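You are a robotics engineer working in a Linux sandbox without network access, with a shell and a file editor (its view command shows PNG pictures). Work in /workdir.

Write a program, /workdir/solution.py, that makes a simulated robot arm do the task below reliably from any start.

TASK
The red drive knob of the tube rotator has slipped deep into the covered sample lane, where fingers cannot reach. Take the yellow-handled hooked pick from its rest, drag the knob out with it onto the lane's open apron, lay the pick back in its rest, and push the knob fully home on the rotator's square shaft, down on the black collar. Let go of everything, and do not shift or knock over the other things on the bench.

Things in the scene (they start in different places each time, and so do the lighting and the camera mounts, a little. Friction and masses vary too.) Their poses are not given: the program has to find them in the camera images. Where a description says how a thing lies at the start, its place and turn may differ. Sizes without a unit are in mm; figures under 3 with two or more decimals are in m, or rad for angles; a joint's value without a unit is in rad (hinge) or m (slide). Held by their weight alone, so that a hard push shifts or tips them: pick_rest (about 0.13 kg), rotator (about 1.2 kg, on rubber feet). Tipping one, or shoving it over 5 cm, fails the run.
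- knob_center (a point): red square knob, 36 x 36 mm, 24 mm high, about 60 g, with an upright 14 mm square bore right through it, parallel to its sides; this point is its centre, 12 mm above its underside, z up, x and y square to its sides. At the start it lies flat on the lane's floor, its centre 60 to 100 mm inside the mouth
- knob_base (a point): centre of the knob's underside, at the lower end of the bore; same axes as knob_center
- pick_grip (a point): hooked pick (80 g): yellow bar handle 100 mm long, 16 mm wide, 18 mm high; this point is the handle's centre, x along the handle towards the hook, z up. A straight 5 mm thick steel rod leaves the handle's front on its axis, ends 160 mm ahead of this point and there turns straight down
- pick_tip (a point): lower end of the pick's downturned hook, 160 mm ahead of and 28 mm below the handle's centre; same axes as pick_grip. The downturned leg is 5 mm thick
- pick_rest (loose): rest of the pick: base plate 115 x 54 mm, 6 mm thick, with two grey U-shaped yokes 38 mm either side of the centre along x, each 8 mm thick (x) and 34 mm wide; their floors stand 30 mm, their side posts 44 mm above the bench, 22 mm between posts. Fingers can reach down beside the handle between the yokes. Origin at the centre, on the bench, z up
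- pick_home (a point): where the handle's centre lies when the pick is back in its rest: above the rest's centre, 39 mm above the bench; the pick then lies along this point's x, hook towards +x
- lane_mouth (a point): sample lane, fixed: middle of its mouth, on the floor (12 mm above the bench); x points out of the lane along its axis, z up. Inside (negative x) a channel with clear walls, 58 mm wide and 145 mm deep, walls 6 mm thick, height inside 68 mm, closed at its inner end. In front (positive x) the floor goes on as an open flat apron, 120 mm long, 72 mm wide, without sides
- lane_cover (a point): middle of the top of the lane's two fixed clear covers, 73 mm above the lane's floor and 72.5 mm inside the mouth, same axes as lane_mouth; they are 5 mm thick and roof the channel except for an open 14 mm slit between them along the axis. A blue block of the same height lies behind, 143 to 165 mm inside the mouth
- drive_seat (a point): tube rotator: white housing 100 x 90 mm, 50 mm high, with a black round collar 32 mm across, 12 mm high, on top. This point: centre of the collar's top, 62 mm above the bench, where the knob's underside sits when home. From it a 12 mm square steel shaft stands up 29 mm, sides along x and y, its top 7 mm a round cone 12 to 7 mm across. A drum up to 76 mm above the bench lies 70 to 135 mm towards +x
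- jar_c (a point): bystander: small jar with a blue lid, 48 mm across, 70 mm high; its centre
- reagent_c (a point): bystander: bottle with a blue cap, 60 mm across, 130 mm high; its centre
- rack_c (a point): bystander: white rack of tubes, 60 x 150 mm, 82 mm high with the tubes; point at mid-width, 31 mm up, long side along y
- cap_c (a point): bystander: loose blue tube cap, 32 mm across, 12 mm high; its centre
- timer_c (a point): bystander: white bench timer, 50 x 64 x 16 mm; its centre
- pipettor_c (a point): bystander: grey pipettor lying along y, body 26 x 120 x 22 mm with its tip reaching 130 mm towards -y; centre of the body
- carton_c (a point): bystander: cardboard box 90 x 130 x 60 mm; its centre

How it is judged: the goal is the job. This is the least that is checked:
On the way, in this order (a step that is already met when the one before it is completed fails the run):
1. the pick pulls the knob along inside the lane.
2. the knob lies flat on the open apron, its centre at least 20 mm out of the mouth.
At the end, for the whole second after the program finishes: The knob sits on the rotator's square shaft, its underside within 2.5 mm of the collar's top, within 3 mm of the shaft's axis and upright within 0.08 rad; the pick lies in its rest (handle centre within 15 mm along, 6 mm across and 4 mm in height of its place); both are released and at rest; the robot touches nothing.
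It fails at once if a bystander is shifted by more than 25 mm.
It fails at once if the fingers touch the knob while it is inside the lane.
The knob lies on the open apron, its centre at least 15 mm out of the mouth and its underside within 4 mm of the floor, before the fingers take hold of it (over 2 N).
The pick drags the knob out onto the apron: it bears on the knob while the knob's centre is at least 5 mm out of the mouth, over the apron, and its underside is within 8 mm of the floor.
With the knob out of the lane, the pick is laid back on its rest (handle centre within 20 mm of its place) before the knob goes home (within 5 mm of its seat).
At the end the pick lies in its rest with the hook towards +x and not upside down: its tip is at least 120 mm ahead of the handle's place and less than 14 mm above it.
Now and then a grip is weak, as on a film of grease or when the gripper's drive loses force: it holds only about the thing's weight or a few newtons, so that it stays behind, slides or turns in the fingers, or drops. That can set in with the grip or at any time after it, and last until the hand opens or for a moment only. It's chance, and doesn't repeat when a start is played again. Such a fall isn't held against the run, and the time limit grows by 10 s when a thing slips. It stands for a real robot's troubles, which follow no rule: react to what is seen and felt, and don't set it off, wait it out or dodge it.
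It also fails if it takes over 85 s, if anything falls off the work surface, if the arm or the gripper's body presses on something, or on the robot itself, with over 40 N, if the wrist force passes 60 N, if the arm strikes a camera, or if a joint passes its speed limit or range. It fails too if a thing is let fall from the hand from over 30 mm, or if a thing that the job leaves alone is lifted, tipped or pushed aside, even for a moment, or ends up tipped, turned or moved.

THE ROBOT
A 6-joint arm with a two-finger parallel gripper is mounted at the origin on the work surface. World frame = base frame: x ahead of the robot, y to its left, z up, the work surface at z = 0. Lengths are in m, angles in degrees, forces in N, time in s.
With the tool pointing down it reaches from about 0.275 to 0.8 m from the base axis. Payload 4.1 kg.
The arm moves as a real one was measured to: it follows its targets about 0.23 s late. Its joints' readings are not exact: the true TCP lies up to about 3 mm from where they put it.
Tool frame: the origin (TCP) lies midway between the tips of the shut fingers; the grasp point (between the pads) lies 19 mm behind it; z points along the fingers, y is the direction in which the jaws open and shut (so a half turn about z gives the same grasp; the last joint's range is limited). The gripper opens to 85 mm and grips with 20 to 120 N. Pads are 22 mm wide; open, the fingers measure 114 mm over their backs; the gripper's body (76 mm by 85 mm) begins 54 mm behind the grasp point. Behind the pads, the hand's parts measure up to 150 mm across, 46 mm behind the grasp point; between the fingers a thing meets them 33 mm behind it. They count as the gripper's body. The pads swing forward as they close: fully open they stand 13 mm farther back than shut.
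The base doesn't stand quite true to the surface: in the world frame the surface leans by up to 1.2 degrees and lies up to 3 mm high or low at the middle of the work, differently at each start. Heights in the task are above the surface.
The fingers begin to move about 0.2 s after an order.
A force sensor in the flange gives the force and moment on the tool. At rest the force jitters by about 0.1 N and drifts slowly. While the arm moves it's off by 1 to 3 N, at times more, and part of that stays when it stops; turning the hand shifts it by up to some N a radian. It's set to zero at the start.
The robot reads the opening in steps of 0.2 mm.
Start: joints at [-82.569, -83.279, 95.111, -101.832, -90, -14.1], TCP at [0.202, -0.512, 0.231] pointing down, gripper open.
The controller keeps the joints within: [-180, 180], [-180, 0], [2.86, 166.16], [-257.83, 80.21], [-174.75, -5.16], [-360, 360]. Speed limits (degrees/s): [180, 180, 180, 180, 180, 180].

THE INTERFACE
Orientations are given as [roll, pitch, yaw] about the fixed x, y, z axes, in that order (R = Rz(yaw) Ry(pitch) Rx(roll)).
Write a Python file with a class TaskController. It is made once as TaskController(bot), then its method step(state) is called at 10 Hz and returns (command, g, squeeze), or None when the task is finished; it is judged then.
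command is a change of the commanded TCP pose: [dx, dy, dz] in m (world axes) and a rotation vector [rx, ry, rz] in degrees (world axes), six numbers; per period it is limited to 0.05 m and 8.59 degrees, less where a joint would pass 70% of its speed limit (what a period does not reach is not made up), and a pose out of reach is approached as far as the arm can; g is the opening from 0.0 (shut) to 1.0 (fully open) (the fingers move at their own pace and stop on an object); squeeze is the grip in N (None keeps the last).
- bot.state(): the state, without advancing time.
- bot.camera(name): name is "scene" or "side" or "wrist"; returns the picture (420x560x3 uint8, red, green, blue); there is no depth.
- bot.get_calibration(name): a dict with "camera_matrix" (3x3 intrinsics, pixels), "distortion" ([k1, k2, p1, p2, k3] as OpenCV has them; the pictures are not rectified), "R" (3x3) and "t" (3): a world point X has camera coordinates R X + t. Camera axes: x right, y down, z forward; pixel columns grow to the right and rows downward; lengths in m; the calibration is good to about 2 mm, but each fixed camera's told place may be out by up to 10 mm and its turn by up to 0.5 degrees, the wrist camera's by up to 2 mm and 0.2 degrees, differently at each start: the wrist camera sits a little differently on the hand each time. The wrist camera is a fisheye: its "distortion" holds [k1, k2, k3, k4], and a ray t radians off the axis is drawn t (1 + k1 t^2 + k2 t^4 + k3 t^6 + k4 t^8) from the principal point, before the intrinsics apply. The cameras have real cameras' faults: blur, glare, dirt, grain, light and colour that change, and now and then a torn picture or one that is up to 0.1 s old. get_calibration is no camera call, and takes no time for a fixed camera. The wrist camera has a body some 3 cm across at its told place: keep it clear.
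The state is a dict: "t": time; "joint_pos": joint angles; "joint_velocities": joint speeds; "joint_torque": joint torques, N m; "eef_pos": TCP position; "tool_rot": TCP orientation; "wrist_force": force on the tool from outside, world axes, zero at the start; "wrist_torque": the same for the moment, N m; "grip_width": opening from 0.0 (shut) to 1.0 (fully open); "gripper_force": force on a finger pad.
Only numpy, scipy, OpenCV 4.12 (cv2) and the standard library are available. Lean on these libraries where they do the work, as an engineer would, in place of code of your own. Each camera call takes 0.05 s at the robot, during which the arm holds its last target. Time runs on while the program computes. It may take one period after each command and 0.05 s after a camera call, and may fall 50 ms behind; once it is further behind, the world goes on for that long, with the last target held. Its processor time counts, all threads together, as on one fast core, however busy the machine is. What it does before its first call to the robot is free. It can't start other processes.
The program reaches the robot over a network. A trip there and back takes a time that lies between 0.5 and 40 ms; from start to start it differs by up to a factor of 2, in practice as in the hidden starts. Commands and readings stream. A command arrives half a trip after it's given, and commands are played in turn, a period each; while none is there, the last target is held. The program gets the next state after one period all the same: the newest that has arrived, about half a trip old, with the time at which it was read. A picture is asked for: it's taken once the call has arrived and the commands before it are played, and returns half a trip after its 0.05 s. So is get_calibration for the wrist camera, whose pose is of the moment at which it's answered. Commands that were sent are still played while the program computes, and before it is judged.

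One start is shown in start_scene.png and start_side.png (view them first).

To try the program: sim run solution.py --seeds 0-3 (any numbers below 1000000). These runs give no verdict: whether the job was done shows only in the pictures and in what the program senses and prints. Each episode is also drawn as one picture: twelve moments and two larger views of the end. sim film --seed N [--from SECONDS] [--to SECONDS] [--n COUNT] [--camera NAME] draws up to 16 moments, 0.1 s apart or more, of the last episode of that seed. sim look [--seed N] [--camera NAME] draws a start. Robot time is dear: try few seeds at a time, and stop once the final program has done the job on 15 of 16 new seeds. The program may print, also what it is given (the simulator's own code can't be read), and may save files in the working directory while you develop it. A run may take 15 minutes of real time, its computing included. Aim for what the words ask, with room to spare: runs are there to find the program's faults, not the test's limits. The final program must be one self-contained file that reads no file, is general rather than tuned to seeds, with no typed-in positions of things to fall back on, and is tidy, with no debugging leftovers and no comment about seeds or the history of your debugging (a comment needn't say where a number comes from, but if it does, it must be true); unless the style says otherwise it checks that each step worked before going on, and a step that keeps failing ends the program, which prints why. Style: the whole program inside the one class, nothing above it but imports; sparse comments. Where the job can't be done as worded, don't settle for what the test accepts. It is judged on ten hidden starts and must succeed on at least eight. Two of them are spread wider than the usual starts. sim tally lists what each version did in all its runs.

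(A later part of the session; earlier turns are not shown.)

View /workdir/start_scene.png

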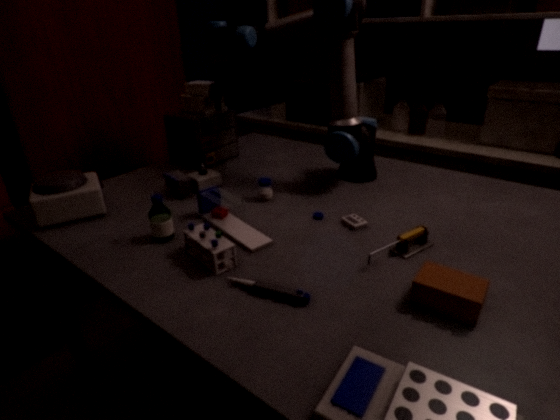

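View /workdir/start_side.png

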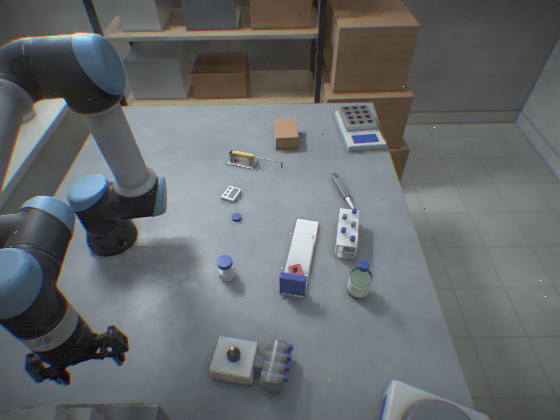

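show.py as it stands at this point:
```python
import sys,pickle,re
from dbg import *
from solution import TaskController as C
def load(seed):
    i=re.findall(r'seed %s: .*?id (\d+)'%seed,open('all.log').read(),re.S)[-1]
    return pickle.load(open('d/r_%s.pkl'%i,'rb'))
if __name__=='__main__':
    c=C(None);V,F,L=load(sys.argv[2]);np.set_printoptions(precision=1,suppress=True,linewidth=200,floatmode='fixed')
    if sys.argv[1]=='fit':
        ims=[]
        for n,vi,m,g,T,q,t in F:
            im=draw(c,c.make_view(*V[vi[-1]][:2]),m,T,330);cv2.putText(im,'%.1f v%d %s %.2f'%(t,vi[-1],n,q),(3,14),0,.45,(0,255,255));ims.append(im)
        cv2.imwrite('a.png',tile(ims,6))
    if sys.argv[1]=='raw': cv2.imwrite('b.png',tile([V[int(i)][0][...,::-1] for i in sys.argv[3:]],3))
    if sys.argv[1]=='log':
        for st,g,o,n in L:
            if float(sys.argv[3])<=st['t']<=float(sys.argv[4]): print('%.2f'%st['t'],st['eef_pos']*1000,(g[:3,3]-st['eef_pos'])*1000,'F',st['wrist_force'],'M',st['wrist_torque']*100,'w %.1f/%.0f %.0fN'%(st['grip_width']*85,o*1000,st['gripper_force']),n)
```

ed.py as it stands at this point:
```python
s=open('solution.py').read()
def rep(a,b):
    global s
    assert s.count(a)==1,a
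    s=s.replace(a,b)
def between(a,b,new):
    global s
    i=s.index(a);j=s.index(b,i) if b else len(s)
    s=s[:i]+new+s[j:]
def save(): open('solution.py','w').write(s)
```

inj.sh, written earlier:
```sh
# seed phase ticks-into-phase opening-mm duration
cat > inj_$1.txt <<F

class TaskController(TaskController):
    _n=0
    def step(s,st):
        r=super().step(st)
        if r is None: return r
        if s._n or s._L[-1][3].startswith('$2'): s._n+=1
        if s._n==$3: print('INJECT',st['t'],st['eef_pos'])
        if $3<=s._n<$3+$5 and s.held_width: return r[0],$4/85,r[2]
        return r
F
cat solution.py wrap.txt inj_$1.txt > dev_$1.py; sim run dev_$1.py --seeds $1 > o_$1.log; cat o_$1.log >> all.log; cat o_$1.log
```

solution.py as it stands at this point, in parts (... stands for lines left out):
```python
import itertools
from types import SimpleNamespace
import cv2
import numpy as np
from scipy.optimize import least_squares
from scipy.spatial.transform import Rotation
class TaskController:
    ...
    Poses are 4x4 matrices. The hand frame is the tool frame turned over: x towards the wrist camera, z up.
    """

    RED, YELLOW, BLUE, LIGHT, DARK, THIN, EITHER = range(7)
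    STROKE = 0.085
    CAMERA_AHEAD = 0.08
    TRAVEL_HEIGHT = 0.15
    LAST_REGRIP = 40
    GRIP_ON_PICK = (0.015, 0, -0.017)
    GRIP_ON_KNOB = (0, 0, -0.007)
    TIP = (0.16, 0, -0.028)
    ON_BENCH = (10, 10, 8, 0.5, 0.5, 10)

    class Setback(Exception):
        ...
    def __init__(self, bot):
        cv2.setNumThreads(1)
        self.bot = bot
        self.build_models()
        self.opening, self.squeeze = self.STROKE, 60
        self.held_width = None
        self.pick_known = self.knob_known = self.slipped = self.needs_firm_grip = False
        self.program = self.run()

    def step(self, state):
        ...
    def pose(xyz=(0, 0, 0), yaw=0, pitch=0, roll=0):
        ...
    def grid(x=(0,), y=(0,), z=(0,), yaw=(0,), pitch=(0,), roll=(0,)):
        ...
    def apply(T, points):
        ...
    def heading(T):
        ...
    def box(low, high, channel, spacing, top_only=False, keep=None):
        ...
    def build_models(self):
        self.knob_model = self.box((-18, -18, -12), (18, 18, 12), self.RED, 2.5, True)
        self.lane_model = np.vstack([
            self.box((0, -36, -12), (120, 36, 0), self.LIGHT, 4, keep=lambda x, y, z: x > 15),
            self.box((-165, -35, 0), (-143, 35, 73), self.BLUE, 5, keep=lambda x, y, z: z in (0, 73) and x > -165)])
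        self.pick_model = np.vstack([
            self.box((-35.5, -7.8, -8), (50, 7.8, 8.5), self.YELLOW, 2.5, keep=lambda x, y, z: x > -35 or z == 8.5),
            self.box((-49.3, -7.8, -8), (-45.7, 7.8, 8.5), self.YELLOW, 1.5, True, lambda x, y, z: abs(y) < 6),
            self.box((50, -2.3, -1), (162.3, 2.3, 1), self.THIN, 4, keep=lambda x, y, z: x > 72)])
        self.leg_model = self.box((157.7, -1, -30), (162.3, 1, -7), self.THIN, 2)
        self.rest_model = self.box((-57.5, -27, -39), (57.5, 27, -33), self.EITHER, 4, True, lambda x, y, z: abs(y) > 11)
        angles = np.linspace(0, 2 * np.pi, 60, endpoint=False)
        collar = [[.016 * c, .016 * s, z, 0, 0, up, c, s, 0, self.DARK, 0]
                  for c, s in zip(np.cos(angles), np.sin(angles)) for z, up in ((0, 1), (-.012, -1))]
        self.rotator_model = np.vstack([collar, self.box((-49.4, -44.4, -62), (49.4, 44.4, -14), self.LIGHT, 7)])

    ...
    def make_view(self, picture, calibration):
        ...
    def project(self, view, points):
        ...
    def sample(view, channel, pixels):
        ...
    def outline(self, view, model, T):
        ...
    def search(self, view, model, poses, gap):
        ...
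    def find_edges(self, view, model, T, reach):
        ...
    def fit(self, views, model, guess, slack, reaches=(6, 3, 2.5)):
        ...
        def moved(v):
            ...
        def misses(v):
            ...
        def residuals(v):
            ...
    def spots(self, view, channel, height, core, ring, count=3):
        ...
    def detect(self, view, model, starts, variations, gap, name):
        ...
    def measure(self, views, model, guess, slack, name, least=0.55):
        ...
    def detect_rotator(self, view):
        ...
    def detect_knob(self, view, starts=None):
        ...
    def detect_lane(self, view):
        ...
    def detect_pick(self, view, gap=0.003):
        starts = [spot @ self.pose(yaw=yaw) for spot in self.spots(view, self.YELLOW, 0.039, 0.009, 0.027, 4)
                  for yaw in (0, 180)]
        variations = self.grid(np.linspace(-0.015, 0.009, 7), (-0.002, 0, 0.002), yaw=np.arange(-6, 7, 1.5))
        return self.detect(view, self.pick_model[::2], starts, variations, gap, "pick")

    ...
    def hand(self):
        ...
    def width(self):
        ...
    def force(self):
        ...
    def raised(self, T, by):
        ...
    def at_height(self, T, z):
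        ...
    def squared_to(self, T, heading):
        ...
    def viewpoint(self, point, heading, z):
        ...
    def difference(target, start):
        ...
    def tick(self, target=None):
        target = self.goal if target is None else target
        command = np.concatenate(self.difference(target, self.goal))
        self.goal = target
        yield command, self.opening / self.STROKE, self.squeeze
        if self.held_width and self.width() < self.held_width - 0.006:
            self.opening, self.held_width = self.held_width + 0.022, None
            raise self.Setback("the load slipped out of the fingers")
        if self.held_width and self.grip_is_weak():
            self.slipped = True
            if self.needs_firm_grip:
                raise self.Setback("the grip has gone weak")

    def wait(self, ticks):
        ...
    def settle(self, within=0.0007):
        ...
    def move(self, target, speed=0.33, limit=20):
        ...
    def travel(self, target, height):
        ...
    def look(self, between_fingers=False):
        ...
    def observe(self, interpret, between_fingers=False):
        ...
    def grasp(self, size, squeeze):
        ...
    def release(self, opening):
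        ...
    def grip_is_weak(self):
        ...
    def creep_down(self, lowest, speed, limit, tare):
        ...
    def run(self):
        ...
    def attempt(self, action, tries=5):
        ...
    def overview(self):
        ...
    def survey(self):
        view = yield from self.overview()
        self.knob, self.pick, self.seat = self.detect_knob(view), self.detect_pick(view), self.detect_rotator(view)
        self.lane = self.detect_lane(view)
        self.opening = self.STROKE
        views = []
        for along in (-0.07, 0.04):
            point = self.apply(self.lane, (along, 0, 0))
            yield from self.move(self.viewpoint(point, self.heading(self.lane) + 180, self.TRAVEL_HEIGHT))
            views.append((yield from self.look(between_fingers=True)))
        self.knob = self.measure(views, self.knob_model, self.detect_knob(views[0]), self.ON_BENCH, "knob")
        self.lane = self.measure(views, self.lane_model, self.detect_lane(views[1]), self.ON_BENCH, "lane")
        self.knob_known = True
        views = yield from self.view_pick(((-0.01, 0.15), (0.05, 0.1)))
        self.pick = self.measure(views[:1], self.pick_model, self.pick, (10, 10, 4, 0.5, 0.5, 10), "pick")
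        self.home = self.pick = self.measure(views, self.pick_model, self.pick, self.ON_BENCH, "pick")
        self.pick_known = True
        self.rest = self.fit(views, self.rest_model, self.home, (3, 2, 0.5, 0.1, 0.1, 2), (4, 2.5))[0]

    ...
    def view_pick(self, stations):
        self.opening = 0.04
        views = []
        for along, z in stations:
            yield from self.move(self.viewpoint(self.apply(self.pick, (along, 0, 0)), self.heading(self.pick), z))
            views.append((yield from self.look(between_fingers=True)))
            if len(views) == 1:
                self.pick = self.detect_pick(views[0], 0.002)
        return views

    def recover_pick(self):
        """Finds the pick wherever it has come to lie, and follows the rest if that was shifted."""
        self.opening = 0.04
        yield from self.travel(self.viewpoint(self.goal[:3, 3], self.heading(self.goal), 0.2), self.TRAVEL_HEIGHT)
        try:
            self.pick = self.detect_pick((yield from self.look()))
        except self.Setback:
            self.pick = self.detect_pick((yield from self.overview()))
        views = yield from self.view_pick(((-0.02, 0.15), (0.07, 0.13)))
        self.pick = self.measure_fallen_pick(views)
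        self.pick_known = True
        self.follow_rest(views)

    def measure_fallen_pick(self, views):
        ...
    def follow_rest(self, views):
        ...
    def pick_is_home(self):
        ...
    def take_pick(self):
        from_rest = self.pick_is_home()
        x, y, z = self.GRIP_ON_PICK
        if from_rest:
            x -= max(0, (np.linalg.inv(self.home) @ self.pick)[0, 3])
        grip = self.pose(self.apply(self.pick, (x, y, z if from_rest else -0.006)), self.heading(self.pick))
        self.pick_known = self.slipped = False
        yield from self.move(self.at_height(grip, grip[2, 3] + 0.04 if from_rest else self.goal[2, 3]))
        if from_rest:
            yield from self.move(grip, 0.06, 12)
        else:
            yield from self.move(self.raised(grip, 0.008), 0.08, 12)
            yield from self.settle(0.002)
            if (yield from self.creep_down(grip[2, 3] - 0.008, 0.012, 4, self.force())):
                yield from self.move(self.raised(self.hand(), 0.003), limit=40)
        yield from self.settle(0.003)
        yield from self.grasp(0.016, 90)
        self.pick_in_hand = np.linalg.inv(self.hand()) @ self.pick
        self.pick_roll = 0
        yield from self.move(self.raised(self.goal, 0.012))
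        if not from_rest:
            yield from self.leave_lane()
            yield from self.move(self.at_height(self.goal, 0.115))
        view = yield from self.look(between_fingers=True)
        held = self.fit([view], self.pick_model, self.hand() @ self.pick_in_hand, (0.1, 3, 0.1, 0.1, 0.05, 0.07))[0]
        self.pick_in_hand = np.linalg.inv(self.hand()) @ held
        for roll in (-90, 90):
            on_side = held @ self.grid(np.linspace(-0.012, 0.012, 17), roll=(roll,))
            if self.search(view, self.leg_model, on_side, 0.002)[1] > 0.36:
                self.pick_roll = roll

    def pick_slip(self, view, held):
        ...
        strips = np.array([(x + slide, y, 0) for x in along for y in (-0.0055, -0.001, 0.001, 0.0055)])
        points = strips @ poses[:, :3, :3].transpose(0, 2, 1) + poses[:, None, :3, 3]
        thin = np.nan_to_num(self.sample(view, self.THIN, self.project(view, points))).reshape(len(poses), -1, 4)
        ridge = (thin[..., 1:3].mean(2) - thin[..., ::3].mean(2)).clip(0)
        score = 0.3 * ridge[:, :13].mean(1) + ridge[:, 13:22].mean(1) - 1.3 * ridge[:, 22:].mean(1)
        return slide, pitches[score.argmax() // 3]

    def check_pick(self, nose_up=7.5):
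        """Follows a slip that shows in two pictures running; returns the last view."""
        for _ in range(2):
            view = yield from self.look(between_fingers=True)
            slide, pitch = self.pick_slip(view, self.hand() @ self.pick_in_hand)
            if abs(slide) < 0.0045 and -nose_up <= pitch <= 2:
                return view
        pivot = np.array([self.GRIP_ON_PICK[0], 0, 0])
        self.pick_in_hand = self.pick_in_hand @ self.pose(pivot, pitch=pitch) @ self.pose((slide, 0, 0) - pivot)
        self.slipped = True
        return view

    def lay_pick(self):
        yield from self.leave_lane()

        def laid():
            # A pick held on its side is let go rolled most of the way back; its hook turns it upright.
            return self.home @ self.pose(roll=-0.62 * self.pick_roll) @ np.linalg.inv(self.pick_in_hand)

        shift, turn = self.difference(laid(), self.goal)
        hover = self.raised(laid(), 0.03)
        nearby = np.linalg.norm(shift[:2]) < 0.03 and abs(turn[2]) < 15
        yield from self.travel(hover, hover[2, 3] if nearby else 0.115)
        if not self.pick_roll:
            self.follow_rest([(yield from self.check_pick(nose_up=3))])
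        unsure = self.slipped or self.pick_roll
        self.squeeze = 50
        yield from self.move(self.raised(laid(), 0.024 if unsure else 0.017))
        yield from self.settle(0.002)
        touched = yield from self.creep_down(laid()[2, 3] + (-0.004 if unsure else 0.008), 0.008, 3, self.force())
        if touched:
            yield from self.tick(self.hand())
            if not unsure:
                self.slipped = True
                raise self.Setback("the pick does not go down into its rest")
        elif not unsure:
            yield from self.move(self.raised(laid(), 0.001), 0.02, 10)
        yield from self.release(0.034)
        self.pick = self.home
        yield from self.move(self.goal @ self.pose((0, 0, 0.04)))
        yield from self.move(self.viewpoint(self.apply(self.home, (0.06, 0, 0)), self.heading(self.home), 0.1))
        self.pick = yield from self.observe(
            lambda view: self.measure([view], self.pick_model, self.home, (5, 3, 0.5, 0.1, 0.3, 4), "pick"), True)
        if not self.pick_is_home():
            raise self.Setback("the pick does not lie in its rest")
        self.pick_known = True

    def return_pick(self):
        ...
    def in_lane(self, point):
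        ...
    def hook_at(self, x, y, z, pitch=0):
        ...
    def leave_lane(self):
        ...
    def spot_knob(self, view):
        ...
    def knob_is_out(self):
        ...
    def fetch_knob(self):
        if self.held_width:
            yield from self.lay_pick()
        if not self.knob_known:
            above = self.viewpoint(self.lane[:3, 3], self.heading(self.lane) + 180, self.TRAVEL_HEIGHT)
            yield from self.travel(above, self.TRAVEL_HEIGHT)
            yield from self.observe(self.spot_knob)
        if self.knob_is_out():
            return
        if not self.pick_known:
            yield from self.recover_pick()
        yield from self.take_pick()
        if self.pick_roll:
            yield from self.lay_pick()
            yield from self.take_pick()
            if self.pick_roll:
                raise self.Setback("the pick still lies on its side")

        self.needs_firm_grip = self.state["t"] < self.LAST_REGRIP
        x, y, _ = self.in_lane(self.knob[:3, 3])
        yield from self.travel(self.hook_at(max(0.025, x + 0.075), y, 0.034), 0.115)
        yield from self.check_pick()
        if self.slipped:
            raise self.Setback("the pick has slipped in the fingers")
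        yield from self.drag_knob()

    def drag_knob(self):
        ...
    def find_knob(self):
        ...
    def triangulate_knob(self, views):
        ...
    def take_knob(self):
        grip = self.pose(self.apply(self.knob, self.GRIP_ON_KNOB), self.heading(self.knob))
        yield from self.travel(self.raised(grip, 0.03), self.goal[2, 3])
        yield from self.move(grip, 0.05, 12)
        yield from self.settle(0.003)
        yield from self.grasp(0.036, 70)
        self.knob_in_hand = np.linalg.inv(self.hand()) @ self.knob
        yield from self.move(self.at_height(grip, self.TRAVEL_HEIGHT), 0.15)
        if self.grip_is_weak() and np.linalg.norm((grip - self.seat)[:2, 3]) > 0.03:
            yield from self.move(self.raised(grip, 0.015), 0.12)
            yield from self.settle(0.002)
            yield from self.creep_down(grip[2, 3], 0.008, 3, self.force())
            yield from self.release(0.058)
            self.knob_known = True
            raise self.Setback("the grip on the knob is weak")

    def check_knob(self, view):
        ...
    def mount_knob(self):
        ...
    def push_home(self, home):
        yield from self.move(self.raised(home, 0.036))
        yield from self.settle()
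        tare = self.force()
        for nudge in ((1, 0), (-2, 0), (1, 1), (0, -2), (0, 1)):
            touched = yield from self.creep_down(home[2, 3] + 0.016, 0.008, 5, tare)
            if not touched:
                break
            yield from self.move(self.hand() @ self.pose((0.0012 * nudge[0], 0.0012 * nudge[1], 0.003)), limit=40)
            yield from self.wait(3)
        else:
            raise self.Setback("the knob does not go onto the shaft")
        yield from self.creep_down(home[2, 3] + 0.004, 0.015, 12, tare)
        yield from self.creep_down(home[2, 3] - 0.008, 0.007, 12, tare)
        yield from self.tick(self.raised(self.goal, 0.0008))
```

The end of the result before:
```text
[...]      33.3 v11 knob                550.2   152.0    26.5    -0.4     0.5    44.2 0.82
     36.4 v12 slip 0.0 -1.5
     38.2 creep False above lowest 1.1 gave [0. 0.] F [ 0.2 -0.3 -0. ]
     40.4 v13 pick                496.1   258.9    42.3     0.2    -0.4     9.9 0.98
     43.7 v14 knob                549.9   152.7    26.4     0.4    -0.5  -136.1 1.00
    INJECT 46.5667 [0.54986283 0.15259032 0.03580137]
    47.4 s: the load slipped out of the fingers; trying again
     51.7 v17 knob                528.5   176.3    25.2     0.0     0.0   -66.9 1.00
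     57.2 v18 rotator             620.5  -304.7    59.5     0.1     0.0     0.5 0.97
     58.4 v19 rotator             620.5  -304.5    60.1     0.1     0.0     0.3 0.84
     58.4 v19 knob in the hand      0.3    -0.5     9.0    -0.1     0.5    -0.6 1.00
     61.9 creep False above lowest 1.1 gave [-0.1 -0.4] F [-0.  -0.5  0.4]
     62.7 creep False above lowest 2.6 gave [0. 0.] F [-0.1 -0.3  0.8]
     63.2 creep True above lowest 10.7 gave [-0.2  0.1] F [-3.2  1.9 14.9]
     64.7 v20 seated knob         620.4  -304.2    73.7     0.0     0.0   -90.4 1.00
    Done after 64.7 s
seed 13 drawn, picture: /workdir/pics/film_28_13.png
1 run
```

```bash
cd /workdir; cat > weak.py <<'E'
from show import *
import itertools
for seed in sys.argv[1:]:
    L=load(seed)[2];print(seed,end=': ')
    for k,g in itertools.groupby(L,lambda l:l[2]==0 and 'grasp' not in l[3] and l[0]['gripper_force']<40):
        g=list(g)
        if k: print('%.1f-%.1f %.0fN %s;'%(g[0][0]['t'],g[-1][0]['t'],np.median([l[0]['gripper_force'] for l in g]),g[0][3]),end=' ')
    print()
E
python3 weak.py 7 8 13 10 11; python3 show.py log 7 70.8 73;python3 show.py log 8 48.4 50; python3 show.py raw 7 11 12 16 19 24 25
```

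View /workdir/b.png

```text
7: 19.6-20.0 0N fetch_knob/lay_pick/leave_lane/move; 30.2-35.5 12N fetch_knob/take_pick/leave_lane/move; 42.9-43.0 17N fetch_knob/take_pick/move; 70.8-70.8 8N return_pick/lay_pick/creep_down/creep_down; 
8: 12.8-14.2 13N fetch_knob/lay_pick/travel/move; 41.6-49.7 13N mount_knob/look/settle; 
13: 13.5-13.5 7N fetch_knob/lay_pick/travel/move; 14.8-18.0 12N fetch_knob/lay_pick/settle; 46.9-47.3 0N mount_knob/take_knob/move; 
10: 12.8-19.3 20N fetch_knob/travel/move; 51.4-51.8 0N mount_knob/travel/move; 
11: 12.7-17.7 20N fetch_knob/take_pick/check_pick/look/settle; 
70.89 [432.6 421.8  42.5] [ 0.0  0.0 -2.6] F [-2.7  1.8 -0.9] M [4.5 5.3 3.7] w 14.7/0 55N return_pick/lay_pick/creep_down/creep_down
70.99 [432.6 421.8  41.7] [ 0.0  0.0 -2.6] F [-2.1  2.1 -0.5] M [4.5 4.0 2.8] w 14.7/0 55N return_pick/lay_pick/creep_down/creep_down
71.09 [432.6 421.8  40.9] [ 0.0  0.0 -2.6] F [-1.9  1.5 -0.3] M [5.8 3.0 2.8] w 14.7/0 55N return_pick/lay_pick/creep_down/creep_down
71.19 [432.6 421.8  40.1] [ 0.0  0.0 -2.7] F [-2.3  1.7 -0.4] M [4.8 3.0 3.0] w 14.7/0 55N return_pick/lay_pick/move
71.29 [432.6 421.8  39.3] [ 0.0  0.0 -4.2] F [-1.8  1.7 -0.4] M [4.5 4.1 2.6] w 14.7/0 55N return_pick/lay_pick/move
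71.39 [432.6 421.8  38.4] [ 0.0  0.0 -5.6] F [-2.0  2.0 -0.5] M [3.9 4.1 2.3] w 14.7/0 55N return_pick/lay_pick/move
71.49 [432.7 421.8  37.2] [-0.1 -0.0 -5.3] F [-2.8  0.5  6.0] M [-22.4  50.6  11.0] w 14.7/0 56N return_pick/lay_pick/move
71.59 [433.0 422.0  36.2] [-0.4 -0.2 -3.3] F [-4.5 -1.5 16.5] M [-63.0 140.6  22.2] w 14.7/0 58N return_pick/lay_pick/move
71.69 [433.4 422.1  35.0] [-0.7 -0.3  0.1] F [-5.0 -2.7 24.8] M [-77.0 166.2   8.4] w 14.7/0 59N return_pick/lay_pick/move
71.79 [433.6 422.3  35.0] [-0.9 -0.5  2.4] F [-5.8 -3.5 26.6] M [-92.8 189.8  11.9] w 14.7/0 59N return_pick/lay_pick/move
71.89 [433.4 422.3  35.2] [-0.8 -0.5  3.1] F [-1.6 -0.2 15.6] M [-6.3 75.2  7.8] w 14.7/0 58N return_pick/lay_pick/move
71.99 [433.3 422.2  36.1] [-0.6 -0.4  7.9] F [-0.5  1.7  5.4] M [30.9 -3.7 -1.2] w 14.7/0 56N return_pick/lay_pick/travel/move
72.09 [432.7 421.9  36.9] [-0.1 -0.0 18.4] F [-2.5  1.4 -1.6] M [2.8 6.0 3.6] w 14.7/0 55N return_pick/lay_pick/travel/move
72.19 [432.6 421.7  39.4] [ 0.1  0.1 21.5] F [-2.2  0.5 -1.6] M [2.2 5.2 2.7] w 14.7/0 55N return_pick/lay_pick/travel/move
72.29 [432.6 421.7  45.2] [ 0.1  0.1 15.7] F [-1.8 -0.2 -1.7] M [2.7 6.0 2.8] w 14.7/0 55N return_pick/lay_pick/travel/move
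72.39 [432.7 421.8  52.1] [-0.1 -0.0  8.8] F [-2.1  1.0 -1.5] M [4.3 5.1 3.5] w 14.7/0 55N return_pick/lay_pick/check_pick/look/settle
72.49 [432.7 421.9  56.8] [-0.1 -0.1  4.1] F [-2.2  0.3 -0.8] M [3.4 5.7 2.7] w 14.7/0 55N return_pick/lay_pick/check_pick/look/settle
72.59 [432.7 421.8  59.1] [-0.0 -0.0  1.8] F [-2.7  1.0 -1.2] M [3.7 5.8 3.3] w 14.7/0 55N return_pick/lay_pick/check_pick/look/settle
72.69 [432.7 421.8  60.1] [-0.0  0.0  0.8] F [-2.5  1.1 -1.1] M [3.7 5.5 2.4] w 14.7/0 55N return_pick/lay_pick/check_pick/look/settle
72.79 [432.6 421.8  60.5] [ 0.0  0.0 -2.6] F [-2.7  1.1 -1.5] M [2.8 5.5 2.9] w 14.7/0 55N return_pick/lay_pick/move
72.97 [432.6 421.8  60.7] [ 0.0  0.0 -5.8] F [-2.6  1.3 -1.2] M [2.1 6.9 2.7] w 14.7/0 55N return_pick/lay_pick/move
48.44 [ 401.8 -427.7   71.5] [-0.0  0.0 -2.4] F [-0.9  1.2 -0.3] M [0.8 0.0 2.7] w 35.6/0 13N mount_knob/push_home/creep_down/creep_down
48.54 [ 401.8 -427.8   70.9] [-0.0  0.1 -2.3] F [-1.2  1.9  1.7] M [ 3.8 10.8  3.4] w 35.6/0 13N mount_knob/push_home/creep_down/creep_down
48.64 [ 401.8 -427.8   70.3] [-0.0  0.1 -2.3] F [-1.2  0.9  1.1] M [-0.1 11.0  3.0] w 35.6/0 13N mount_knob/push_home/creep_down/creep_down
48.74 [ 401.8 -427.8   69.6] [ 0.0  0.1 -2.2] F [-1.2  1.3  1.2] M [-0.1 10.3  2.9] w 35.6/0 13N mount_knob/push_home/creep_down/creep_down
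48.84 [ 401.8 -427.8   68.9] [-0.0  0.1 -2.2] F [-1.6  0.8  1.4] M [ 0.4 10.0  3.7] w 35.6/0 13N mount_knob/push_home/creep_down/creep_down
48.94 [ 401.8 -427.8   68.3] [-0.1  0.1 -2.2] F [-1.8  1.0  1.3] M [-0.2  9.9  3.3] w 35.6/0 13N mount_knob/push_home/creep_down/creep_down
49.04 [ 401.8 -427.9   67.7] [-0.1  0.1 -2.2] F [-1.3  1.1  1.3] M [0.3 8.4 2.7] w 35.6/0 13N mount_knob/push_home/creep_down/creep_down
49.14 [ 401.8 -427.9   67.1] [-0.1  0.1 -2.2] F [-1.2  1.2  1.3] M [0.5 3.7 2.9] w 35.6/0 13N mount_knob/push_home/creep_down/creep_down
49.24 [ 401.8 -427.9   66.6] [-0.1  0.1 -2.2] F [-1.3  1.0  1.3] M [ 0.2 -0.0  3.7] w 35.6/0 13N mount_knob/push_home/creep_down/creep_down
49.34 [ 401.8 -427.9   65.9] [-0.1  0.1 -2.2] F [-1.0  1.6  1.5] M [ 0.8 -1.4  3.5] w 35.6/0 13N mount_knob/push_home/creep_down/creep_down
49.44 [ 401.8 -427.9   65.3] [-0.1  0.1 -2.2] F [-0.8  2.1  1.1] M [ 1.4 -1.6  3.5] w 35.6/0 13N mount_knob/push_home/creep_down/creep_down
49.54 [ 401.8 -427.9   64.8] [-0.1  0.1 -2.2] F [-0.7  1.7  1.1] M [ 0.6 -1.7  3.1] w 35.6/0 13N mount_knob/push_home/creep_down/creep_down
49.64 [ 401.8 -427.9   64.2] [-0.1  0.1 -2.2] F [-0.6  1.7  1.3] M [ 1.0 -2.2  3.0] w 35.6/0 13N mount_knob/push_home/creep_down/creep_down
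49.74 [ 401.8 -427.9   63.6] [-0.1  0.1 -0.8] F [-0.4  1.8  1.3] M [ 0.8 -1.7  2.3] w 35.6/0 13N mount_knob/push_home
49.84 [ 401.8 -427.9   63.0] [-0.1  0.1 -0.2] F [-0.5  1.7  1.5] M [ 1.1 -3.3  3.2] w 35.6/58 13N mount_knob/release
49.94 [ 401.8 -427.9   62.7] [-0.0  0.1  0.0] F [-1.1  1.7  1.2] M [ 1.4 -3.2  3.3] w 35.6/58 13N mount_knob/release
```

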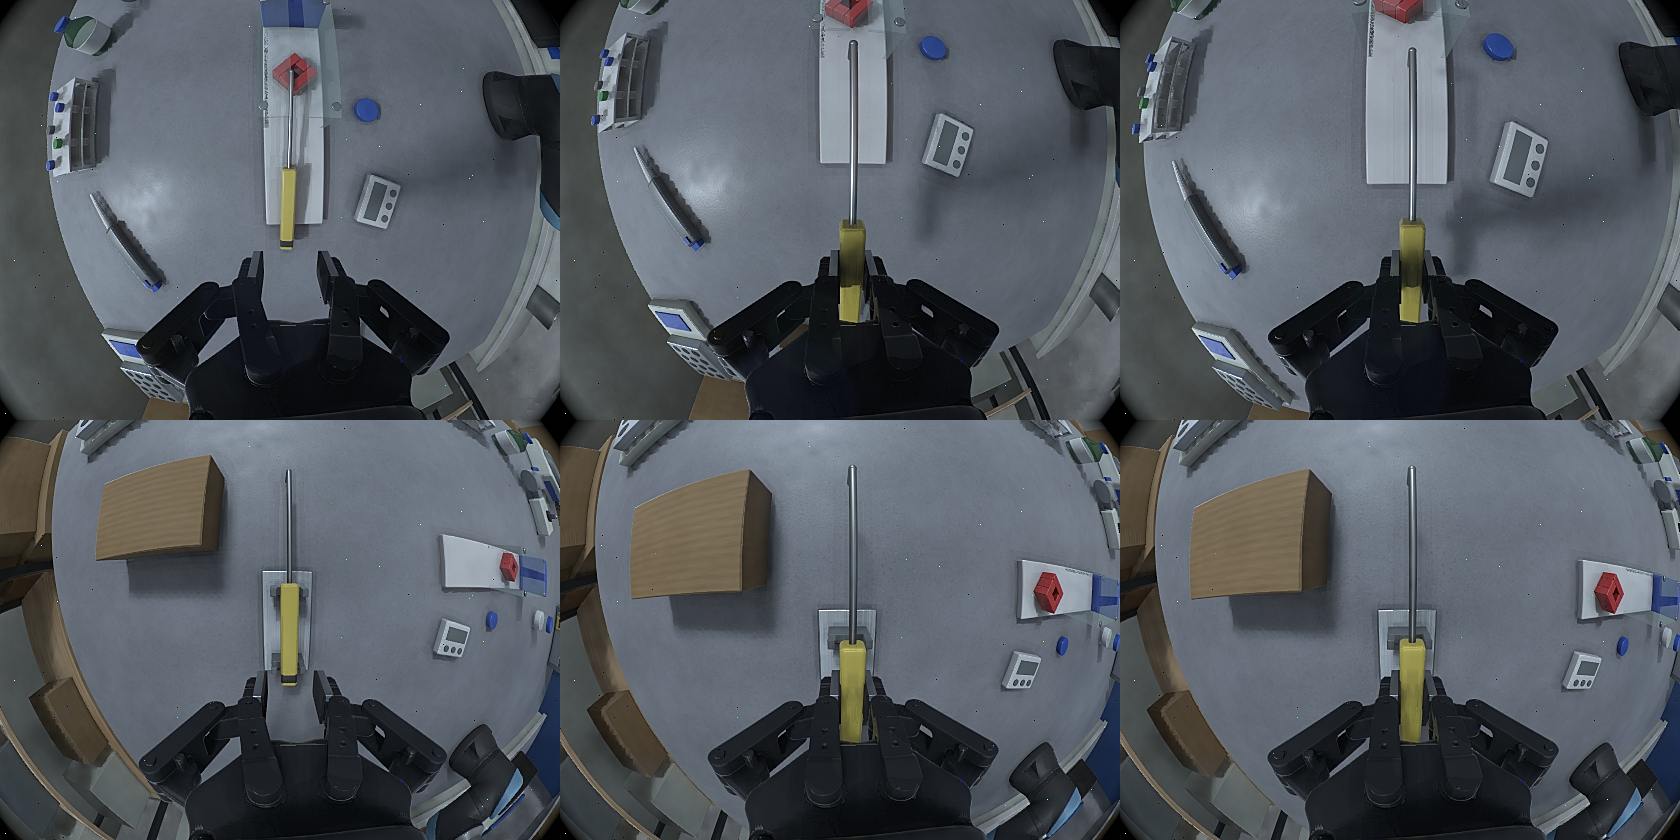

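```bash
cd /workdir; python3 - <<'E'
from ed import *
rep('''            self.box((-49.3, -7.8, -8), (-45.7, 7.8, 8.5), self.YELLOW, 1.5, True, lambda x, y, z: abs(y) < 6),
''','')
rep('''        self.pick_model = np''','''        # A black band parts the handle's yellow body from its yellow butt.
        self.pick_model = np''')
rep('''        self.leg_model =''','''        butt = self.box((-50, -7.8, -8), (-46, 7.8, 8.5), self.YELLOW, 1.5, True, lambda x, y, z: abs(y) < 6)
        self.whole_pick_model = np.vstack([self.pick_model, butt])
        self.leg_model =''')
rep("self.detect(view, self.pick_model[::2]","self.detect(view, self.whole_pick_model[::2]")
rep('''        for along, z in stations:
            yield from self.move(self.viewpoint(self.apply(self.pick, (along, 0, 0)), self.heading(self.pick), z))
            views.append((yield from self.look(between_fingers=True)))''','''        for along, aside, z in stations:
            yield from self.move(self.viewpoint(self.apply(self.pick, (along, aside, 0)), self.heading(self.pick), z))
            views.append((yield from self.look()))''')
rep("((-0.01, 0.15), (0.05, 0.1))","((-0.01, 0, 0.15), (0.05, 0, 0.1))")
rep("((-0.02, 0.15), (0.07, 0.13))","((0, -0.04, 0.15), (0.05, 0.04, 0.135))")
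rep('''        if self.held_width and self.grip_is_weak():
            self.slipped = True
            if self.needs_firm_grip:
                raise self.Setback("the grip has gone weak")
''','''        self.weak_ticks = self.weak_ticks + 1 if self.held_width and self.grip_is_weak() else 0
        self.slipped |= self.weak_ticks > 0
        if self.needs_firm_grip and self.weak_ticks > 3:
            raise self.Setback("the grip has gone weak")
''')
rep("        self.held_width = None\n        self.pick_known","        self.held_width, self.weak_ticks = None, 0\n        self.pick_known")
between("    def check_pick","    def lay_pick",'''    def check_pick(self, nose_up):
        """Follows a slip that was felt or shows in two pictures running; returns the view, slide and pitch."""
        for _ in range(2):
            view = yield from self.look(between_fingers=True)
            slide, pitch = self.pick_slip(view, self.hand() @ self.pick_in_hand)
            if abs(slide) < 0.0045 and -nose_up <= pitch <= (0 if self.slipped else 2):
                return view, 0, 0
        pivot = np.array([self.GRIP_ON_PICK[0], 0, 0])
        self.pick_in_hand = self.pick_in_hand @ self.pose(pivot, pitch=pitch) @ self.pose((slide, 0, 0) - pivot)
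        self.slipped = True
        return view, slide, pitch

''')
rep('''        yield from self.check_pick()
        if self.slipped:''','''        _, slide, pitch = yield from self.check_pick(nose_up=7.5)
        if abs(slide) > 0.006 or abs(pitch) > 5:''')
between("        shift, turn = self.difference(laid(), self.goal)","        yield from self.release(0.034)",'''        shift, turn = self.difference(laid(), self.goal)
        over_rest = np.linalg.norm(shift[:2]) < 0.03 and abs(turn[2]) < 15
        hover = self.raised(laid(), 0.034)
        yield from self.travel(hover, hover[2, 3] if over_rest else 0.115)
        if not self.pick_roll:
            view, _, _ = yield from self.check_pick(nose_up=3)
            self.follow_rest([view])
        self.slipped |= self.pick_roll != 0
        self.squeeze = 50
        yield from self.move(self.raised(laid(), 0.022 if self.slipped else 0.017))
        yield from self.settle(0.002)
        tare = self.force()
        touched = yield from self.creep_down(laid()[2, 3] + 0.006, 0.009, 3, tare)
        if touched and not self.slipped:
            self.slipped = True
            raise self.Setback("the pick does not go down into its rest")
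        if not self.slipped:
            yield from self.move(self.raised(laid(), 0.001), 0.015, 10)
        elif touched or (yield from self.creep_down(laid()[2, 3] - 0.004, 0.009, 3, tare)):
            yield from self.tick(self.hand())
''')
rep("LAST_REGRIP = 40","LAST_REGRIP_TIME = 35")
rep("self.LAST_REGRIP\n","self.LAST_REGRIP_TIME\n")
rep("grip[2, 3] - 0.008, 0.012, 4","grip[2, 3] - 0.011, 0.01, 4")
rep('''        yield from self.creep_down(home[2, 3] + 0.004, 0.015, 12, tare)
        yield from self.creep_down(home[2, 3] - 0.008, 0.007, 12, tare)''','''        yield from self.creep_down(home[2, 3] - 0.007, 0.009, 10, tare)''')
rep("self.raised(home, 0.036)","self.raised(home, 0.037)")
rep("if self.grip_is_weak() and np","if self.weak_ticks > 2 and np")
save()
E
(sh inj.sh 8 fetch_knob/travel 12 24 4;  sh inj.sh 14 return_pick/lay_pick/travel 8 24 4) | grep -v " rest  "; python3 weak.py 8 14
```

```text
seed 8: ran (68.75 s, 0.31 s of it while the program computed)
  peaks (forces smoothed over 0.04 s; joint_speed as a share of its limit): {'wrist_N': 34.31, 'joint_speed': 0.44}
  printed:
    id 8170683758
      6.0 v2  knob                521.3  -106.4    23.5     0.0    -0.0    20.4 1.00
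      6.0 v2  lane                504.1   -44.2    14.7     0.0     0.6   104.8 0.96
      9.5 v3  pick                347.1   378.0    41.8     0.1     0.0   -11.9 1.00
      9.5 v4  pick                347.3   377.9    42.5     0.1    -0.0   -11.9 0.99
     12.3 v5  pick hand           -15.6     1.0    16.7     0.0    -0.0     0.0 0.96
       leg 0.04
       leg 0.18
    INJECT 13.45 [0.37660444 0.33894664 0.11456295]
    14.1 s: the grip has gone weak; trying again
    14.2 s: the load slipped out of the fingers; trying again
     23.1 creep True above lowest 4.4 gave [-0. -0.] F [-2.6 -0.4  8.4]
     25.4 v9  pick hand           -16.3     1.6     9.5    -0.0     0.1     0.1 0.77
       leg 0.37
       leg 0.02
     29.6 creep False above lowest 1.8 gave [0. 0.] F [-0.2 -0.4  0. ]
     30.1 creep True above lowest 7.8 gave [-0.  -0.1] F [-1.  -1.6  8.3]
     32.9 v10 pick                346.6   376.4    42.5     0.1    -0.1   -11.0 1.00
     35.7 v11 pick hand           -15.7     0.9    16.6     0.0    -0.1     0.0 0.94
       leg 0.05
       leg 0.17
     38.7 v12 slip 1.0 0.0
     40.2 v13 knob                521.7  -106.1    27.3     0.1     0.6   110.6 0.95
     45.2 v14 knob                484.2    28.1    25.9     0.1     0.6   110.8 0.93
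     47.6 v15 slip 1.5 0.5
     49.5 creep False above lowest 1.3 gave [0. 0.] F [ 0.   0.7 -0.9]
     51.9 v16 pick                347.7   377.4    42.5     0.1    -0.1   -11.7 1.00
     53.5 v17 knob                484.1    27.9    25.7    -0.1    -0.6   -69.1 1.00
     59.1 v18 rotator             402.7  -426.9    62.5    -0.2     0.2     5.6 0.93
     60.2 v19 rotator             402.5  -426.6    63.3     0.3     0.5     5.3 0.88
     60.2 v19 knob in the hand     -1.2     0.9     4.6    -0.2    -0.3    -0.2 1.00
     63.9 creep False above lowest 1.3 gave [-0. -0.] F [-0.1 -0.7  0.1]
     65.9 creep True above lowest 7.5 gave [-0.  0.] F [-1.5  2.6 17.3]
     67.4 v20 seated knob         403.0  -426.3    74.7    -0.0    -0.0   -84.8 1.00
    Done after 67.4 s
seed 8 drawn, picture: /workdir/pics/film_29_8.png
1 run
seed 14: ran (53.7 s, 0.35 s of it while the program computed)
  peaks (forces smoothed over 0.04 s; joint_speed as a share of its limit): {'wrist_N': 21.64, 'joint_speed': 0.46}
  printed:
    id 8219436369
      6.1 v2  knob                704.4   -93.8    27.1     0.1     0.0   -35.9 1.00
      6.1 v2  lane                683.3   -23.5    16.7    -0.3     1.0   107.1 0.98
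      9.3 v3  pick                435.0   347.9    39.2    -0.0    -0.1   -20.0 0.94
      9.3 v4  pick                435.1   347.5    39.3    -0.3    -0.3   -20.1 0.96
     11.9 v5  pick hand           -15.2    -0.1    16.6    -0.4    -0.3    -0.0 0.88
       leg 0.02
       leg 0.01
     14.6 v6  slip 0.5 -1.0
     16.1 v7  knob                704.5   -93.7    29.8     0.4     0.9   144.4 0.95
     21.1 v8  knob                661.2    46.6    27.4     0.5     0.9   149.3 0.84
    INJECT 21.875 [0.54393232 0.24900514 0.12150191]
    22.7 s: the load slipped out of the fingers; trying again
     29.8 creep True above lowest 11.6 gave [-0.  0.] F [-2.7 -0.3 10.3]
     31.8 v12 pick hand           -16.3    -1.5    -5.0     0.8   -26.5    -0.1 0.41
       leg 0.29
       leg 0.03
     33.0 v13 slip -4.5 7.0
     33.0 v14 slip -4.5 -9.0
     35.1 creep True above lowest 6.4 gave [ 0.1 -0. ] F [ 0.8 -0.7  3.8]
     37.3 v15 pick                439.7   350.4    39.0    -0.4    -0.3   -11.6 0.98
     39.1 v16 knob                660.7    46.4    27.1    -0.5    -0.9   -30.5 1.00
     44.2 v17 rotator             604.5  -268.5    63.8    -0.2    -0.3    -6.4 0.96
     45.2 v18 rotator             604.1  -268.4    64.8    -0.4    -0.5    -6.5 0.97
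     45.2 v18 knob in the hand     -0.8    -0.3     5.3    -0.5    -2.6     0.3 1.00
     48.9 creep False above lowest 1.1 gave [-0. -0.] F [ 0.2 -0.3 -0.2]
     50.8 creep True above lowest 8.1 gave [-0.2  0. ] F [-3.6  1.5 13.2]
     52.3 v19 seated knob         603.6  -268.3    76.4    -0.0    -0.0    -6.7 1.00
    Done after 52.3 s
seed 14 drawn, picture: /workdir/pics/film_30_14.png
1 run
8: 13.8-14.2 0N fetch_knob/travel/move; 
14: 22.2-22.6 0N return_pick/lay_pick/travel/move; 31.0-31.0 13N return_pick/take_pick/move;
```

```bash
cd /workdir; python3 - <<'E'
from show import *
ims=[]
for seed,I in ((8,(8,9,10)),(14,(11,12,15))):
    V=load(seed)[0];ims+=[V[i][0][...,::-1] for i in I]
cv2.imwrite('b.png',tile(ims,3))
for f in load(14)[1]:
    if 24<f[6]<38: print(f[0],f[1],fmt(f[4]),round(f[5],2))
E
python3 show.py log 8 22.8 24.6;python3 show.py log 8 29.9 31.3; sim film --seed 8 --from 27 --to 33 --n 8 --camera side
```

View /workdir/b.png

```text
rest [10, 11]   450.9   350.7    25.2     0.1    -9.3    -6.3 0.54
rest [10, 11]   450.5   350.5    22.2     0.0    -5.1    -5.6 0.48
rest [10, 11]   450.9   350.4    27.6     0.1   -12.1    -6.7 0.54
rest [10, 11]   450.6   350.0    25.3     0.0    -8.4    -6.0 0.45
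rest [10, 11]   450.4   348.8    39.0     0.8   -26.5    -8.8 0.65
rest [10, 11]   449.3   348.5    34.6     0.4   -22.4    -7.6 0.51
rest [10, 11]   446.2   349.4    50.3     0.2   -12.7    -7.7 0.51
rest [10, 11]   445.3   347.6    45.5     0.1   -11.5    -6.3 0.47
rest [10, 11]   447.6   347.8    65.4     0.5   -17.4    -8.5 0.41
rest [10, 11]   448.4   348.3    71.3     0.4   -14.4    -8.7 0.39
rest [10, 11]   437.4   350.9    38.8    -0.3    -0.3   -17.2 0.75
pick hand [12]   450.1   347.5   109.5     0.8   -26.5    -8.8 0.41
rest [14]   438.1   350.3    38.7    -0.4    -0.3   -14.8 0.85
pick [15]   439.7   350.4    39.0    -0.4    -0.3   -11.6 0.98
22.81 [434.9 236.3   3.2] [-0.4  0.5 -3.4] F [ 1.7 -0.7  0.5] M [ 2.2  0.8 -2.5] w 40.0/40 0N fetch_knob/take_pick/creep_down/creep_down
22.91 [434.9 236.3   2.1] [-0.4  0.5 -3.3] F [ 1.2 -0.4  0.9] M [ 1.8 -0.6 -2.8] w 40.0/40 0N fetch_knob/take_pick/creep_down/creep_down
23.01 [434.9 236.2   1.1] [-0.3  0.5 -3.3] F [ 1.4 -0.4  0.6] M [ 2.5  0.1 -2.7] w 40.0/40 0N fetch_knob/take_pick/creep_down/creep_down
23.11 [434.9 236.3   0.2] [-0.2  0.3  0.3] F [-0.7 -0.7  8.3] M [-22.0  63.7  -4.4] w 40.0/40 4N fetch_knob/take_pick/move
23.21 [435.1 236.3  -0.1] [-0.2 -0.1  3.3] F [-12.5  -3.4  34.5] M [-137.6  443.9  -16.9] w 40.0/40 17N fetch_knob/take_pick/move
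23.31 [435.0 236.3   0.1] [-0.1  0.0  3.1] F [-7.9 -1.7 19.5] M [-70.9 294.9 -13.5] w 40.0/40 10N fetch_knob/take_pick/settle
23.41 [435.1 236.1   0.7] [-0.2  0.2  2.4] F [ 1.3 -0.3  0.1] M [-0.2 -1.1 -2.6] w 40.0/0 0N fetch_knob/take_pick/grasp/wait
23.51 [435.2 235.9   1.9] [-0.3  0.4  1.3] F [ 1.7 -0.3 -0.1] M [ 0.2 -0.4 -2.6] w 40.0/0 0N fetch_knob/take_pick/grasp/wait
23.61 [435.2 235.8   2.6] [-0.3  0.5  0.6] F [ 1.3 -0.6 -0.1] M [ 0.2 -0.2 -2.3] w 40.0/0 0N fetch_knob/take_pick/grasp/wait
23.71 [435.3 235.8   2.9] [-0.4  0.5  0.2] F [ 1.3 -0.6  0.0] M [ 0.0 -0.9 -1.9] w 29.2/0 0N fetch_knob/take_pick/grasp/wait
23.81 [435.5 235.8   3.3] [-0.6  0.5 -0.1] F [-1.3 -1.3 13.5] M [-22.9  91.0  -2.7] w 15.5/0 90N fetch_knob/take_pick/grasp
23.91 [435.5 235.8   3.3] [-0.6  0.4  5.8] F [ 2.0 -0.1  2.9] M [ 11.5 -16.7  -3.0] w 15.5/0 88N fetch_knob/take_pick/move
24.01 [435.5 235.8   3.4] [-0.6  0.5 11.7] F [ 1.4 -0.9  0.3] M [ 2.6 -6.8 -3.2] w 15.5/0 88N fetch_knob/take_pick/move
24.11 [435.1 235.7   4.8] [-0.2  0.5 17.0] F [ 1.7 -0.8 -0.9] M [-0.4  0.6 -3.2] w 15.5/0 88N fetch_knob/take_pick/move
24.21 [435.2 235.7   8.7] [-0.3  0.5 31.5] F [ 0.7 -0.2 -1.4] M [-1.1 -0.3 -2.5] w 15.5/0 88N fetch_knob/take_pick/move
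24.31 [435.2 235.7  14.0] [-0.3  0.6 51.1] F [ 2.0 -0.5 -1.7] M [-0.1 -0.1 -3.1] w 15.5/0 88N fetch_knob/take_pick/move
24.41 [435.2 235.7  23.2] [-0.3  0.5 66.8] F [ 1.0  0.0 -2.1] M [-0.6 -0.2 -3.0] w 15.5/0 88N fetch_knob/take_pick/move
24.51 [435.5 235.8  38.8] [-0.6  0.5 69.5] F [ 1.4 -0.1 -2.4] M [-1.0  0.1 -2.8] w 15.5/0 88N fetch_knob/take_pick/move
29.98 [365.0 380.8  40.2] [-0.4  0.5 -2.9] F [ 5.1 -1.2 -2.6] M [-92.4  26.0  -3.0] w 15.5/0 88N fetch_knob/lay_pick/creep_down/creep_down
30.08 [365.1 380.9  39.6] [0.0 0.0 0.0] F [ 4.8 -1.6  2.8] M [12.8 19.3  0.1] w 15.5/0 89N fetch_knob/lay_pick
30.18 [365.2 381.1  39.2] [-0.1 -0.2  0.4] F [ 4.5 -2.1  8.7] M [132.3   9.2   9.2] w 15.5/34 89N fetch_knob/lay_pick/release
30.28 [365.2 381.0  39.3] [-0.1 -0.1  0.3] F [3.9 1.1 4.1] M [88.3 27.6 30.9] w 15.5/34 89N fetch_knob/lay_pick/release
30.38 [365.3 380.7  39.5] [-0.2  0.2  0.1] F [5.2 0.8 0.2] M [-9.6 31.6  8.1] w 15.5/34 88N fetch_knob/lay_pick/release
30.48 [365.4 380.5  39.4] [-0.3  0.4  0.2] F [ 5.8 -0.2 -4.6] M [-137.9   27.7   -4.1] w 26.3/34 0N fetch_knob/lay_pick/release
30.58 [365.5 380.4  39.5] [-1.3 -4.3  3.4] F [ 5.9 -0.0 -4.6] M [-136.2   27.2   -3.6] w 34.0/34 0N fetch_knob/lay_pick/move
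30.68 [365.4 380.3  39.6] [ -3.8 -15.6  11.2] F [ 5.8  0.3 -4.9] M [-136.6   26.6   -3.7] w 34.0/34 0N fetch_knob/lay_pick/move
30.78 [365.1 378.9  40.6] [ -5.9 -25.6  18.2] F [ 6.1  0.9 -5.6] M [-136.6   26.8   -3.7] w 34.0/34 0N fetch_knob/lay_pick/move
30.88 [364.2 373.8  44.0] [ -6.0 -25.4  18.0] F [ 5.6  1.0 -5.8] M [-137.2   26.2   -4.3] w 34.0/34 0N fetch_knob/lay_pick/move
30.98 [362.7 365.6  49.8] [ -5.1 -16.4  13.0] F [ 5.6  0.2 -5.5] M [-137.5   25.4   -4.7] w 34.0/34 0N fetch_knob/lay_pick/move
31.08 [361.1 357.5  55.4] [-5.3 -6.4  9.6] F [ 5.2 -0.3 -4.6] M [-138.8   26.4   -5.2] w 34.0/34 0N fetch_knob/lay_pick/move
31.18 [359.8 352.6  59.2] [-6.8  1.7  9.4] F [ 6.2 -0.3 -5.2] M [-141.7   26.9   -4.5] w 34.0/34 0N fetch_knob/lay_pick/move
31.28 [358.4 350.9  61.4] [-9.1  7.4 11.7] F [ 5.6 -1.0 -5.0] M [-141.1   26.1   -5.4] w 34.0/34 0N fetch_knob/lay_pick/move
picture: /workdir/pics/part_0_8.png
```

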